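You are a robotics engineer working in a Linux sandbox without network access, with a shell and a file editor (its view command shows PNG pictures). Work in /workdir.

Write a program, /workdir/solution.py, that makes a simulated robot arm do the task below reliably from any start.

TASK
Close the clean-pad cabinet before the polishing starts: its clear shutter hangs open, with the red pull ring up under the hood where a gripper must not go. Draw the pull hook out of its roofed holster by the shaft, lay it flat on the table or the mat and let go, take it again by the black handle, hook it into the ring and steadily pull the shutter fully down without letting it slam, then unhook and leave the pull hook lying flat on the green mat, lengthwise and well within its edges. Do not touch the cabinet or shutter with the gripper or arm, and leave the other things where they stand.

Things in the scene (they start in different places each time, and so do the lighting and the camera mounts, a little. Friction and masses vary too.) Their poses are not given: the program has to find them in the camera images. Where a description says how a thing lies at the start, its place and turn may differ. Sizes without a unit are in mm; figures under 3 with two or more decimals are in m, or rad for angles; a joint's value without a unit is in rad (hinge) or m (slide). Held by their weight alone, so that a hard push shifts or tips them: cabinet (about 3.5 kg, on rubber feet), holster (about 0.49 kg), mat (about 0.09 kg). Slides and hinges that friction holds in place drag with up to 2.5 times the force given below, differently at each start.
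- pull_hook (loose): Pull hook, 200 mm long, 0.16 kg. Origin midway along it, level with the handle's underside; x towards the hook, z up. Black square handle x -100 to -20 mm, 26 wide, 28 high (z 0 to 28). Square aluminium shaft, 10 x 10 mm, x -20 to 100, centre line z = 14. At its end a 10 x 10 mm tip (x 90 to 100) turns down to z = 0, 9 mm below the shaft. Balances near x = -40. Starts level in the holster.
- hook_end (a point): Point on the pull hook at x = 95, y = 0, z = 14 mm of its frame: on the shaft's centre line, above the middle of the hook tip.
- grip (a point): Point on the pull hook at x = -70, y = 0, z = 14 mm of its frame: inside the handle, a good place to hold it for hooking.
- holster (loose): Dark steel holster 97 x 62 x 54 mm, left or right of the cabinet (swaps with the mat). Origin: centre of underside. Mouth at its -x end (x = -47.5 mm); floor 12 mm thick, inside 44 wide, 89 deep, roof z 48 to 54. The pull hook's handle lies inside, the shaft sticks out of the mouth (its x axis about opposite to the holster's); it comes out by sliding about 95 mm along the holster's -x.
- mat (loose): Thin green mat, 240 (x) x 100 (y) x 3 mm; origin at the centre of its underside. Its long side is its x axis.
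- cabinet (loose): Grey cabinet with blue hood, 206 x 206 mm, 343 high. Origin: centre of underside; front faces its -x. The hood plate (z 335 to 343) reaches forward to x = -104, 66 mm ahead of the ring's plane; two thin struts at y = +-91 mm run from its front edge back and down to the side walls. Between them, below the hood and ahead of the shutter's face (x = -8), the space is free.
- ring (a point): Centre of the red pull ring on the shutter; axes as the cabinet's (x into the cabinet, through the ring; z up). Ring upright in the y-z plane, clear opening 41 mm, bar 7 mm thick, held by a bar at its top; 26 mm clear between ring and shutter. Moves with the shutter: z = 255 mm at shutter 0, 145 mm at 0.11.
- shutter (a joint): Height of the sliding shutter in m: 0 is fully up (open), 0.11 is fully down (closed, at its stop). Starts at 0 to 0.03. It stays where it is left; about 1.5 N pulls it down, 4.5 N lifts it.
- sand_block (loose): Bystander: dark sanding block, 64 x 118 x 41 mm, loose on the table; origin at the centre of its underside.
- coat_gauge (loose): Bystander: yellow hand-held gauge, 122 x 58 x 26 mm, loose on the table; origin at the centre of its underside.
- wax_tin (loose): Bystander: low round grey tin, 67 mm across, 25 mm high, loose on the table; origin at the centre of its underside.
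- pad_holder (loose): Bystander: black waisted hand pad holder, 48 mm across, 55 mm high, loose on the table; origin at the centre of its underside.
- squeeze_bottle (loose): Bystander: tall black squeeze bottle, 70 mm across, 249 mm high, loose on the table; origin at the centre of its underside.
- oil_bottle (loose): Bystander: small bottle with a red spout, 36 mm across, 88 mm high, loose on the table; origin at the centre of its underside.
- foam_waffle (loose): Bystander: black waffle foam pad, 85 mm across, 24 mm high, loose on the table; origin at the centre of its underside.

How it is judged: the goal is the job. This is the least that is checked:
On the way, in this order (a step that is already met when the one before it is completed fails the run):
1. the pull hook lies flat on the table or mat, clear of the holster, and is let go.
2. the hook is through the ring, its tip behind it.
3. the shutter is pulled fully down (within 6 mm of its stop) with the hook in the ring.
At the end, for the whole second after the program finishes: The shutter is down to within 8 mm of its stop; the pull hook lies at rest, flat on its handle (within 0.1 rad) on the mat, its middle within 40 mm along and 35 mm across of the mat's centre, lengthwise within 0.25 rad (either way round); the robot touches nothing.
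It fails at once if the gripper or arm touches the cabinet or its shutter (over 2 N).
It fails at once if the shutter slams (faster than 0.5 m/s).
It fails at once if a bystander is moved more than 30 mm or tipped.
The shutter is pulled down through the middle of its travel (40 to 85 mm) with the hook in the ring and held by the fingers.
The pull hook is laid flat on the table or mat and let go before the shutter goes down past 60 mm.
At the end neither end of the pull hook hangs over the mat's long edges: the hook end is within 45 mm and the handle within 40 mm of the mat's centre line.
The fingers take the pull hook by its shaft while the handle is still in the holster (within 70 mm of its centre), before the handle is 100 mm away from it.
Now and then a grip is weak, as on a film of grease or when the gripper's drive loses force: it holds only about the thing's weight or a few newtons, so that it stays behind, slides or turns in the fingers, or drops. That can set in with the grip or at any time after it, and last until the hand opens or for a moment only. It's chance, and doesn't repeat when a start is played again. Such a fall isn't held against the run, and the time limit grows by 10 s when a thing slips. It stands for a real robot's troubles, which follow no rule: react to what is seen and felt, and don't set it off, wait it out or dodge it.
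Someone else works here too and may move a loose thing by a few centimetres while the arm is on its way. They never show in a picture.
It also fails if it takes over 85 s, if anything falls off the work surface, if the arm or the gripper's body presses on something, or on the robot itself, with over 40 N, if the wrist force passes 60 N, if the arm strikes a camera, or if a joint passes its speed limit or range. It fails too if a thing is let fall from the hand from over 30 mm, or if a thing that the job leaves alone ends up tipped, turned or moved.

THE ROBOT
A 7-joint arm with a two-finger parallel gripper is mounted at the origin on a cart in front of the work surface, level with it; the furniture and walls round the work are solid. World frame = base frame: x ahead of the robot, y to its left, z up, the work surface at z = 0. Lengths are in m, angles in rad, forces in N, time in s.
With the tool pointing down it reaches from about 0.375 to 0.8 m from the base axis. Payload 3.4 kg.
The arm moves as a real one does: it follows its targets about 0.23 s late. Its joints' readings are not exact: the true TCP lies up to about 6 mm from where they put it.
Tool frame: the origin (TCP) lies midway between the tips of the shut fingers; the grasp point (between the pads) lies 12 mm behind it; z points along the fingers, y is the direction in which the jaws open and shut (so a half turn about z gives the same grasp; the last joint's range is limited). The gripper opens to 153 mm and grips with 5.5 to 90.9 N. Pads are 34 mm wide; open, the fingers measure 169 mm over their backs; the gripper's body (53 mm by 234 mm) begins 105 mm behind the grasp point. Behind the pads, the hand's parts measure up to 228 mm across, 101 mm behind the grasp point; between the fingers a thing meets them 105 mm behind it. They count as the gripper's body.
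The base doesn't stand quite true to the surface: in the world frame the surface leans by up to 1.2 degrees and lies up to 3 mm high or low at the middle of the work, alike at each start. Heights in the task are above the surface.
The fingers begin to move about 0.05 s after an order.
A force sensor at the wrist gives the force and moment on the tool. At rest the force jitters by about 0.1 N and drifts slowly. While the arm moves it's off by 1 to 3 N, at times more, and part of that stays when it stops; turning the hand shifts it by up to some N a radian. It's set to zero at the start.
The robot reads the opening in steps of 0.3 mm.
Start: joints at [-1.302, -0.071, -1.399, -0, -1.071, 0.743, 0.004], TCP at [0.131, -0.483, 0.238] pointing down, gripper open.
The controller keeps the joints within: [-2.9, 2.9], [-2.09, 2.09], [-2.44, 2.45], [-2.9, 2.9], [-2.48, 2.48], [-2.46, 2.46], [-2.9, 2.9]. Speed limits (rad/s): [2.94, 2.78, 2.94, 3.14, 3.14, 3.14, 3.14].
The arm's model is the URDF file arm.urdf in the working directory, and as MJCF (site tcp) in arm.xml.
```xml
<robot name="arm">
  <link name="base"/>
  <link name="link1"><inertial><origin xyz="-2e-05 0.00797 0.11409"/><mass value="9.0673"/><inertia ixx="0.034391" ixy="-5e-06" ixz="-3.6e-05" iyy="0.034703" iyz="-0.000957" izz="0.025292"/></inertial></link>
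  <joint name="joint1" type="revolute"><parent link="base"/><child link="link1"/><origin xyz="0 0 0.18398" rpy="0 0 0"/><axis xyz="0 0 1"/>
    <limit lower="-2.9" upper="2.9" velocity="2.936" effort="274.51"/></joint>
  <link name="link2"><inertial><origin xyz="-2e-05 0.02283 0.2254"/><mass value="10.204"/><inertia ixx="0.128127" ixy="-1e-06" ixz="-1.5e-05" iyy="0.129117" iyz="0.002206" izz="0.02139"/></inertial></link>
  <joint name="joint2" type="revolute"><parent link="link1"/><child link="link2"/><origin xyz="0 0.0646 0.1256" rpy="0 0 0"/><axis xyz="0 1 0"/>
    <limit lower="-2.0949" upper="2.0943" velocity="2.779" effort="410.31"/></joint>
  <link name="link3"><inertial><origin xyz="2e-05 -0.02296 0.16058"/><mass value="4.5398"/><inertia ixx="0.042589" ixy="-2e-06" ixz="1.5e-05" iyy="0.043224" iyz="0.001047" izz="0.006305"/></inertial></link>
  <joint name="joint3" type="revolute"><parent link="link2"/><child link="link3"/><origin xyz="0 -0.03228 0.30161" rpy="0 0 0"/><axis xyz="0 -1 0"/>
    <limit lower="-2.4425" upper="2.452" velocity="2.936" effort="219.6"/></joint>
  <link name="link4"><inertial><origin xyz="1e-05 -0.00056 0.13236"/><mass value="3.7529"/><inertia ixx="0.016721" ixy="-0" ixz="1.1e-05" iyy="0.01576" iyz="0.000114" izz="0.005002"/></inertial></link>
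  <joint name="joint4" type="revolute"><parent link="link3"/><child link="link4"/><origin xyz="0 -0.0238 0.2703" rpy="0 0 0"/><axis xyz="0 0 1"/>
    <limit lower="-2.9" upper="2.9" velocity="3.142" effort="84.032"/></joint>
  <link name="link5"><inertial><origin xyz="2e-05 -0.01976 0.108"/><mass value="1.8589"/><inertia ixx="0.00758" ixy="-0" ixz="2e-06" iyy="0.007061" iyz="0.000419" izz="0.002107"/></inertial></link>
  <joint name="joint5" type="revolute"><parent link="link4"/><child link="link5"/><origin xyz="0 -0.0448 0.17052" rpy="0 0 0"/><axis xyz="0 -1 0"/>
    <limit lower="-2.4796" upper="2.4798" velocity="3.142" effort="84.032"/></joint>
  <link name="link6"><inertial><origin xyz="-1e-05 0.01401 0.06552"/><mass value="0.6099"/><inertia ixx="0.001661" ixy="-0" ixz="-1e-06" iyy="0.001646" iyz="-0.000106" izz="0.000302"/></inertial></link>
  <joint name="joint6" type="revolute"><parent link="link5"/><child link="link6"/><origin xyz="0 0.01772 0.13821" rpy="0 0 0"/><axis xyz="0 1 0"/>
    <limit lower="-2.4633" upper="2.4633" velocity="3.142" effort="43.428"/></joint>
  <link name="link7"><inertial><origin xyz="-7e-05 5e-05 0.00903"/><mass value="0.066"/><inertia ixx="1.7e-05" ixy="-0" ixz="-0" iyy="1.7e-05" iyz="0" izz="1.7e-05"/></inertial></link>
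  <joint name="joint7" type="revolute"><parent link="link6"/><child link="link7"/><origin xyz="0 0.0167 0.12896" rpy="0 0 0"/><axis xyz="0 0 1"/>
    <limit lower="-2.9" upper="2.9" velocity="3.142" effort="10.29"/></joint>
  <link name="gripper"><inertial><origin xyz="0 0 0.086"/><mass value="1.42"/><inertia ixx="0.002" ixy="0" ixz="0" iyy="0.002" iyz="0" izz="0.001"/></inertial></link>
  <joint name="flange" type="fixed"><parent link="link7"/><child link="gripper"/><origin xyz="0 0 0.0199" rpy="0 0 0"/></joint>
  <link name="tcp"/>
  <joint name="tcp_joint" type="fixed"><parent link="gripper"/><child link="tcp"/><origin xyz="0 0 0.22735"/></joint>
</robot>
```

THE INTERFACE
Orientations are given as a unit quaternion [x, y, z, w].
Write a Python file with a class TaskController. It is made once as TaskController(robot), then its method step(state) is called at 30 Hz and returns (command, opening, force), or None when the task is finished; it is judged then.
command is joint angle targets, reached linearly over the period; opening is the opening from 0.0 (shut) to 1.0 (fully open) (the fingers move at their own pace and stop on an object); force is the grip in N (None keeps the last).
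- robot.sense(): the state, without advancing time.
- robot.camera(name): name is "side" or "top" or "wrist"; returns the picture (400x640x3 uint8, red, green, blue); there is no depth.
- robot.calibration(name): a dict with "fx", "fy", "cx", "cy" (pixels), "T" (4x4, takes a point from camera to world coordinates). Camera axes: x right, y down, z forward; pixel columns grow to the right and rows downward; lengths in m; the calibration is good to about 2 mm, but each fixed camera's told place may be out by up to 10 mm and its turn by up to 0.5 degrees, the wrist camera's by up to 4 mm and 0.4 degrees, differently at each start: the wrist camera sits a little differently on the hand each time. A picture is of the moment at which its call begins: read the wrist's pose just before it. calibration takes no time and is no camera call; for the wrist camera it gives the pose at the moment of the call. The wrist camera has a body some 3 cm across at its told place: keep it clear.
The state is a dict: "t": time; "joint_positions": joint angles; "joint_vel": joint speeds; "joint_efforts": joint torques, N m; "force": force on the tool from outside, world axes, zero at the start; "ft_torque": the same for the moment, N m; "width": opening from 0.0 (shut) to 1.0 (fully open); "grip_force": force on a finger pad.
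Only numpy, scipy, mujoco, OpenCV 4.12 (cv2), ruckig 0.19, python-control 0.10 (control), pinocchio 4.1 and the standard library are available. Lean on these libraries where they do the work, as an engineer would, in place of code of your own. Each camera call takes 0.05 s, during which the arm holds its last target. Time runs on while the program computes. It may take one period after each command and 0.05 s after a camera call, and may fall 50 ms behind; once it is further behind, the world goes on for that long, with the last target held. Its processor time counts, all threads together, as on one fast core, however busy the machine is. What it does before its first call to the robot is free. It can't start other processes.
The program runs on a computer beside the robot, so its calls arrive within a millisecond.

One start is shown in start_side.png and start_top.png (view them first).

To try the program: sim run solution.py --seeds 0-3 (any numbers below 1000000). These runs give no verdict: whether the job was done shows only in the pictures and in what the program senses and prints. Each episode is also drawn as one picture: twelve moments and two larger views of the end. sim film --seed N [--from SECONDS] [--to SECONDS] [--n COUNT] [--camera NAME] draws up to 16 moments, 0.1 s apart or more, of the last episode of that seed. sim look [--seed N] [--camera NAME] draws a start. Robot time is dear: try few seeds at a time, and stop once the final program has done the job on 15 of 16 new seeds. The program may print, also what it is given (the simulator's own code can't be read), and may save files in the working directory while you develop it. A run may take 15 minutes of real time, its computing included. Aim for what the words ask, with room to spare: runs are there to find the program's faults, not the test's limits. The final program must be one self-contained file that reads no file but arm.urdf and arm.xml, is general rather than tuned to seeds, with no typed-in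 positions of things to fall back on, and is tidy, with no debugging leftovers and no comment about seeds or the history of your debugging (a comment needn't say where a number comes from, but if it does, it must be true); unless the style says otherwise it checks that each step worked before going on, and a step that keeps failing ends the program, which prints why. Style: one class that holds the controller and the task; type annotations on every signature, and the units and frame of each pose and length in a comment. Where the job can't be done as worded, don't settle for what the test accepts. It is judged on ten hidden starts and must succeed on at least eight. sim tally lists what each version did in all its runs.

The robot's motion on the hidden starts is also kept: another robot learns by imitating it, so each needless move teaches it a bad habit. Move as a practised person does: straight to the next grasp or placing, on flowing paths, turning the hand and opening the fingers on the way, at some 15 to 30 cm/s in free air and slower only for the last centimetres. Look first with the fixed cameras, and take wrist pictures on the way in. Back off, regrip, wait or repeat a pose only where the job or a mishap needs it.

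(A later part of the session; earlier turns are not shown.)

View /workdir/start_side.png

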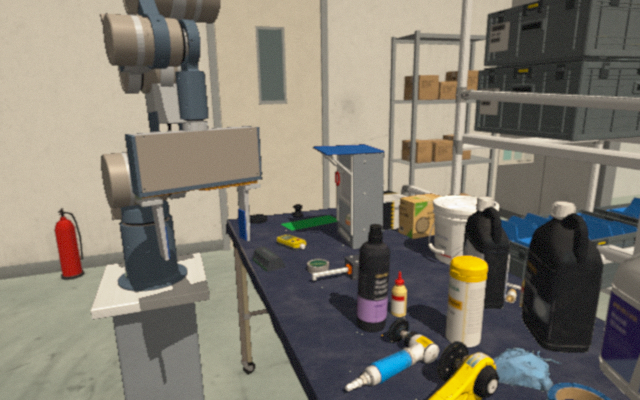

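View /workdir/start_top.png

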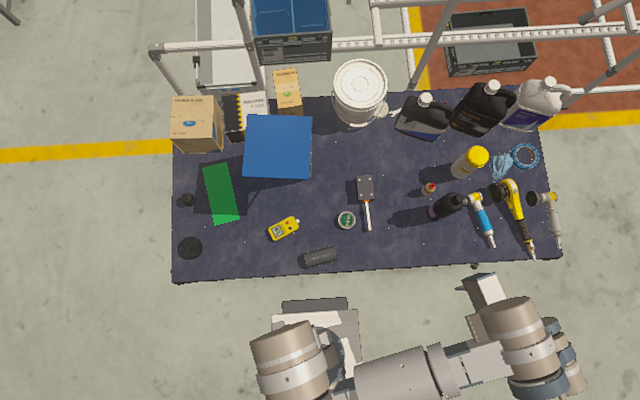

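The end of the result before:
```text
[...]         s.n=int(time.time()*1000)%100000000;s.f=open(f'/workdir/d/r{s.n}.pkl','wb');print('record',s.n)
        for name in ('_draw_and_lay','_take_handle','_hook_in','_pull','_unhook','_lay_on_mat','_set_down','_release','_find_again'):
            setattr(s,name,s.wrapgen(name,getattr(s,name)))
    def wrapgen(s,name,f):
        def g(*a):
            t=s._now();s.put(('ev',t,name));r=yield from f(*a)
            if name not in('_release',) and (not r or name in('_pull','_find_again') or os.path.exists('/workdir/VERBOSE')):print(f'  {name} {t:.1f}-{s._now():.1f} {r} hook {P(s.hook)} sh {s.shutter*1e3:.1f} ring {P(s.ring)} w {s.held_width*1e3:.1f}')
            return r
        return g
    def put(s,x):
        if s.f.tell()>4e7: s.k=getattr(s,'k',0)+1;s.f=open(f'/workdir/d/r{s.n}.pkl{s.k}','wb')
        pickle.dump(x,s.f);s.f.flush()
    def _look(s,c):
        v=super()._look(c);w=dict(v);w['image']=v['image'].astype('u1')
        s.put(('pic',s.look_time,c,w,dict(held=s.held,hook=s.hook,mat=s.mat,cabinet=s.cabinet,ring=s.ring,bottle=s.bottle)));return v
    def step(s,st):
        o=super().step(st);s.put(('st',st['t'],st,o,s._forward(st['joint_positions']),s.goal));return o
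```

View /workdir/film_75_114.png

```bash
cd /workdir && cat tr.py; python3 tr.py 21768207 0 60 1 | tail -30; sim tally | tail -20
```

```text
The path /workdir/film_75_114.png does not exist. Please provide a valid path.
```

```text
import sys,numpy as np
from rec import load
import solution as S
np.set_printoptions(precision=2,suppress=True,linewidth=200)
a,b=float(sys.argv[2]),float(sys.argv[3]);k=int(sys.argv[4]);i=0
for x in load(sys.argv[1]):
    if a<=x[1]<=b:
        if x[0]=='ev':print(x)
        if x[0]=='st':
            i+=1
            if i%k==0:s=x[2];p=S.hand_pose(x[4]);print(f'{x[1]:.2f}',(p[:3]*1e3).round(1),p[3:],'F',s['force'].round(1),'T',s['ft_torque'],f"w {s['width']*153:.1f} g {s['grip_force']:.0f}",*([s['joint_positions'],np.abs(s['joint_vel']).max().round(1)] if len(sys.argv)>5 else []))
13.52 [423.7   4.  156.5] [-0.6  -0.34  0.  ] F [-0.5  1.5  0.3] T [0.16 0.35 0.01] w 58.1 g 0
13.60 [422.3   7.6 143.5] [-0.68 -0.34  0.  ] F [-1.9  2.5 -0.4] T [0.22 0.32 0.01] w 58.1 g 0
13.63 [421.4   8.7 138.5] [-0.71 -0.34 -0.  ] F [-1.7  2.  -0.2] T [0.24 0.32 0.03] w 58.1 g 0
13.67 [420.5   9.8 133.7] [-0.74 -0.34 -0.  ] F [-1.8  2.   0.1] T [ 0.23  0.35 -0.01] w 58.1 g 0
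13.70 [419.8  10.9 128.9] [-0.78 -0.34 -0.  ] F [-1.6  2.4  0.7] T [ 0.23  0.33 -0.03] w 58.1 g 0
13.73 [419.3  12.1 124. ] [-0.81 -0.34 -0.  ] F [-0.9  1.8  0.5] T [ 0.25  0.3  -0.01] w 58.1 g 0
13.77 [419.   13.4 119.1] [-0.85 -0.34 -0.  ] F [-0.7  1.5  0. ] T [ 0.26  0.29 -0.01] w 58.1 g 0
13.80 [418.6  14.9 114.1] [-0.88 -0.34 -0.  ] F [-0.7  1.  -0.9] T [ 0.3   0.28 -0.  ] w 58.1 g 0
13.88 [417.7  18.6 101.4] [-0.96 -0.34 -0.  ] F [-1.   1.4 -0.3] T [ 0.37  0.23 -0.  ] w 58.1 g 0
13.92 [417.1  19.8  96.7] [-0.99 -0.34 -0.  ] F [-0.8  1.2  0.3] T [0.38 0.24 0.02] w 58.1 g 0
13.95 [416.4  21.   92.2] [-1.03 -0.34 -0.  ] F [-1.4  1.6  0.5] T [ 0.33  0.24 -0.  ] w 58.1 g 0
13.98 [415.9  22.2  87.6] [-1.06 -0.34 -0.  ] F [-1.3  1.2  0.4] T [ 0.34  0.24 -0.03] w 58.1 g 0
14.02 [415.4  23.5  82.9] [-1.09 -0.35 -0.  ] F [-1.3  1.3  0.9] T [0.37 0.19 0.  ] w 58.1 g 0
14.05 [414.9  24.8  78.1] [-1.13 -0.35 -0.  ] F [-0.6  1.2  0.2] T [0.41 0.2  0.01] w 58.1 g 0
14.08 [414.5  25.9  73.5] [-1.16 -0.35 -0.  ] F [-0.1  1.  -0.3] T [ 0.42  0.19 -0.  ] w 58.1 g 0
14.17 [413.7  28.1  63.3] [-1.22 -0.35 -0.  ] F [-0.2  1.4 -0.6] T [ 0.44  0.14 -0.  ] w 58.1 g 0
14.20 [413.3  28.9  59.9] [-1.24 -0.35 -0.  ] F [ 0.1  0.9 -0.3] T [ 0.47  0.14 -0.  ] w 58.1 g 0
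14.23 [413.   29.5  56.9] [-1.26 -0.35 -0.  ] F [-0.1  1.1  0.3] T [0.47 0.11 0.02] w 58.1 g 0
14.27 [412.6  29.9  54.2] [-1.27 -0.35 -0.  ] F [-0.4  1.2  0.3] T [ 0.44  0.14 -0.02] w 58.1 g 0
14.30 [412.4  30.3  51.5] [-1.28 -0.35 -0.  ] F [-0.1  1.1  0.4] T [ 0.45  0.12 -0.01] w 58.1 g 0
14.33 [412.3  30.6  49. ] [-1.29 -0.35 -0.  ] F [0.1 0.8 0.8] T [ 0.45  0.1  -0.01] w 58.1 g 0
14.37 [412.3  30.9  46.5] [-1.3  -0.35 -0.  ] F [0.  0.6 0.4] T [ 0.45  0.11 -0.  ] w 58.1 g 0
14.45 [412.3  31.5  40.7] [-1.31 -0.35 -0.  ] F [-0.3  0.3 -0.2] T [ 0.45  0.11 -0.02] w 58.1 g 0
14.48 [412.3  31.8  38.7] [-1.32 -0.35 -0.  ] F [-0.1  0.5  0. ] T [0.45 0.13 0.02] w 58.1 g 0
14.52 [412.5  32.   36.8] [-1.32 -0.35 -0.  ] F [-0.5  0.7  0.1] T [ 0.43  0.12 -0.01] w 58.1 g 0
14.55 [412.8  32.3  34.8] [-1.32 -0.35  0.  ] F [-0.6  0.3  0.1] T [ 0.44  0.09 -0.01] w 58.1 g 0
14.58 [413.   32.6  32.6] [-1.32 -0.35  0.  ] F [-0.2  0.8  0.4] T [0.44 0.09 0.  ] w 58.1 g 0
('ev', 14.6167, '_find_again')
14.62 [413.2  32.8  30.5] [-1.32 -0.35  0.  ] F [-3.8  0.6 22.3] T [-0.88 -0.28 -0.21] w 58.1 g 12
14.65 [413.3  32.6  29.2] [-1.32 -0.35  0.  ] F [-16.6  12.6  76.1] T [-1.09  0.05 -0.34] w 58.1 g 38
versions 1-3: 38 runs
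version 4, dev.py: 1 runs, on seeds 3; peak wrist force 29 N, highest fall 0 mm, largest shift of a thing to be left alone 1 mm
version 5, dev.py: 4 runs, on seeds 32-35; peak wrist force 56 N, highest fall 6 mm, largest shift of a thing to be left alone 18 mm
version 6, dev.py: 4 runs, on seeds 32-35; peak wrist force 11 N, highest fall 3 mm, largest shift of a thing to be left alone 19 mm
version 7, dev.py: 19 runs, on seeds 100-115; peak wrist force 44 N, highest fall 1 mm, largest shift of a thing to be left alone 8 mm
version 8, iA.py: 1 runs, on seeds 114; peak wrist force 8 N, highest fall 0 mm, largest shift of a thing to be left alone 2 mm
version 9, iB.py: 1 runs, on seeds 114; peak wrist force 24 N, highest fall 1 mm, largest shift of a thing to be left alone 2 mm
version 10, iE.py: 1 runs, on seeds 114; peak wrist force 15 N, highest fall 0 mm, largest shift of a thing to be left alone 2 mm
version 11, iD.py: 1 runs, on seeds 114; peak wrist force 19 N, highest fall 0 mm, largest shift of a thing to be left alone 2 mm
version 12, iF.py: 1 runs, on seeds 114; peak wrist force 7 N, highest fall 19 mm, largest shift of a thing to be left alone 2 mm
version 13, iH.py: 1 runs, on seeds 114; peak wrist force 15 N, highest fall 82 mm, largest shift of a thing to be left alone 2 mm
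version 14, iG.py: 2 runs, on seeds 114; peak wrist force 17 N, highest fall 82 mm, largest shift of a thing to be left alone 9 mm
version 15, iC.py: 2 runs, on seeds 114; peak wrist force 62 N, highest fall 178 mm, largest shift of a thing to be left alone 29 mm
The program as it stands hasn't run.
```

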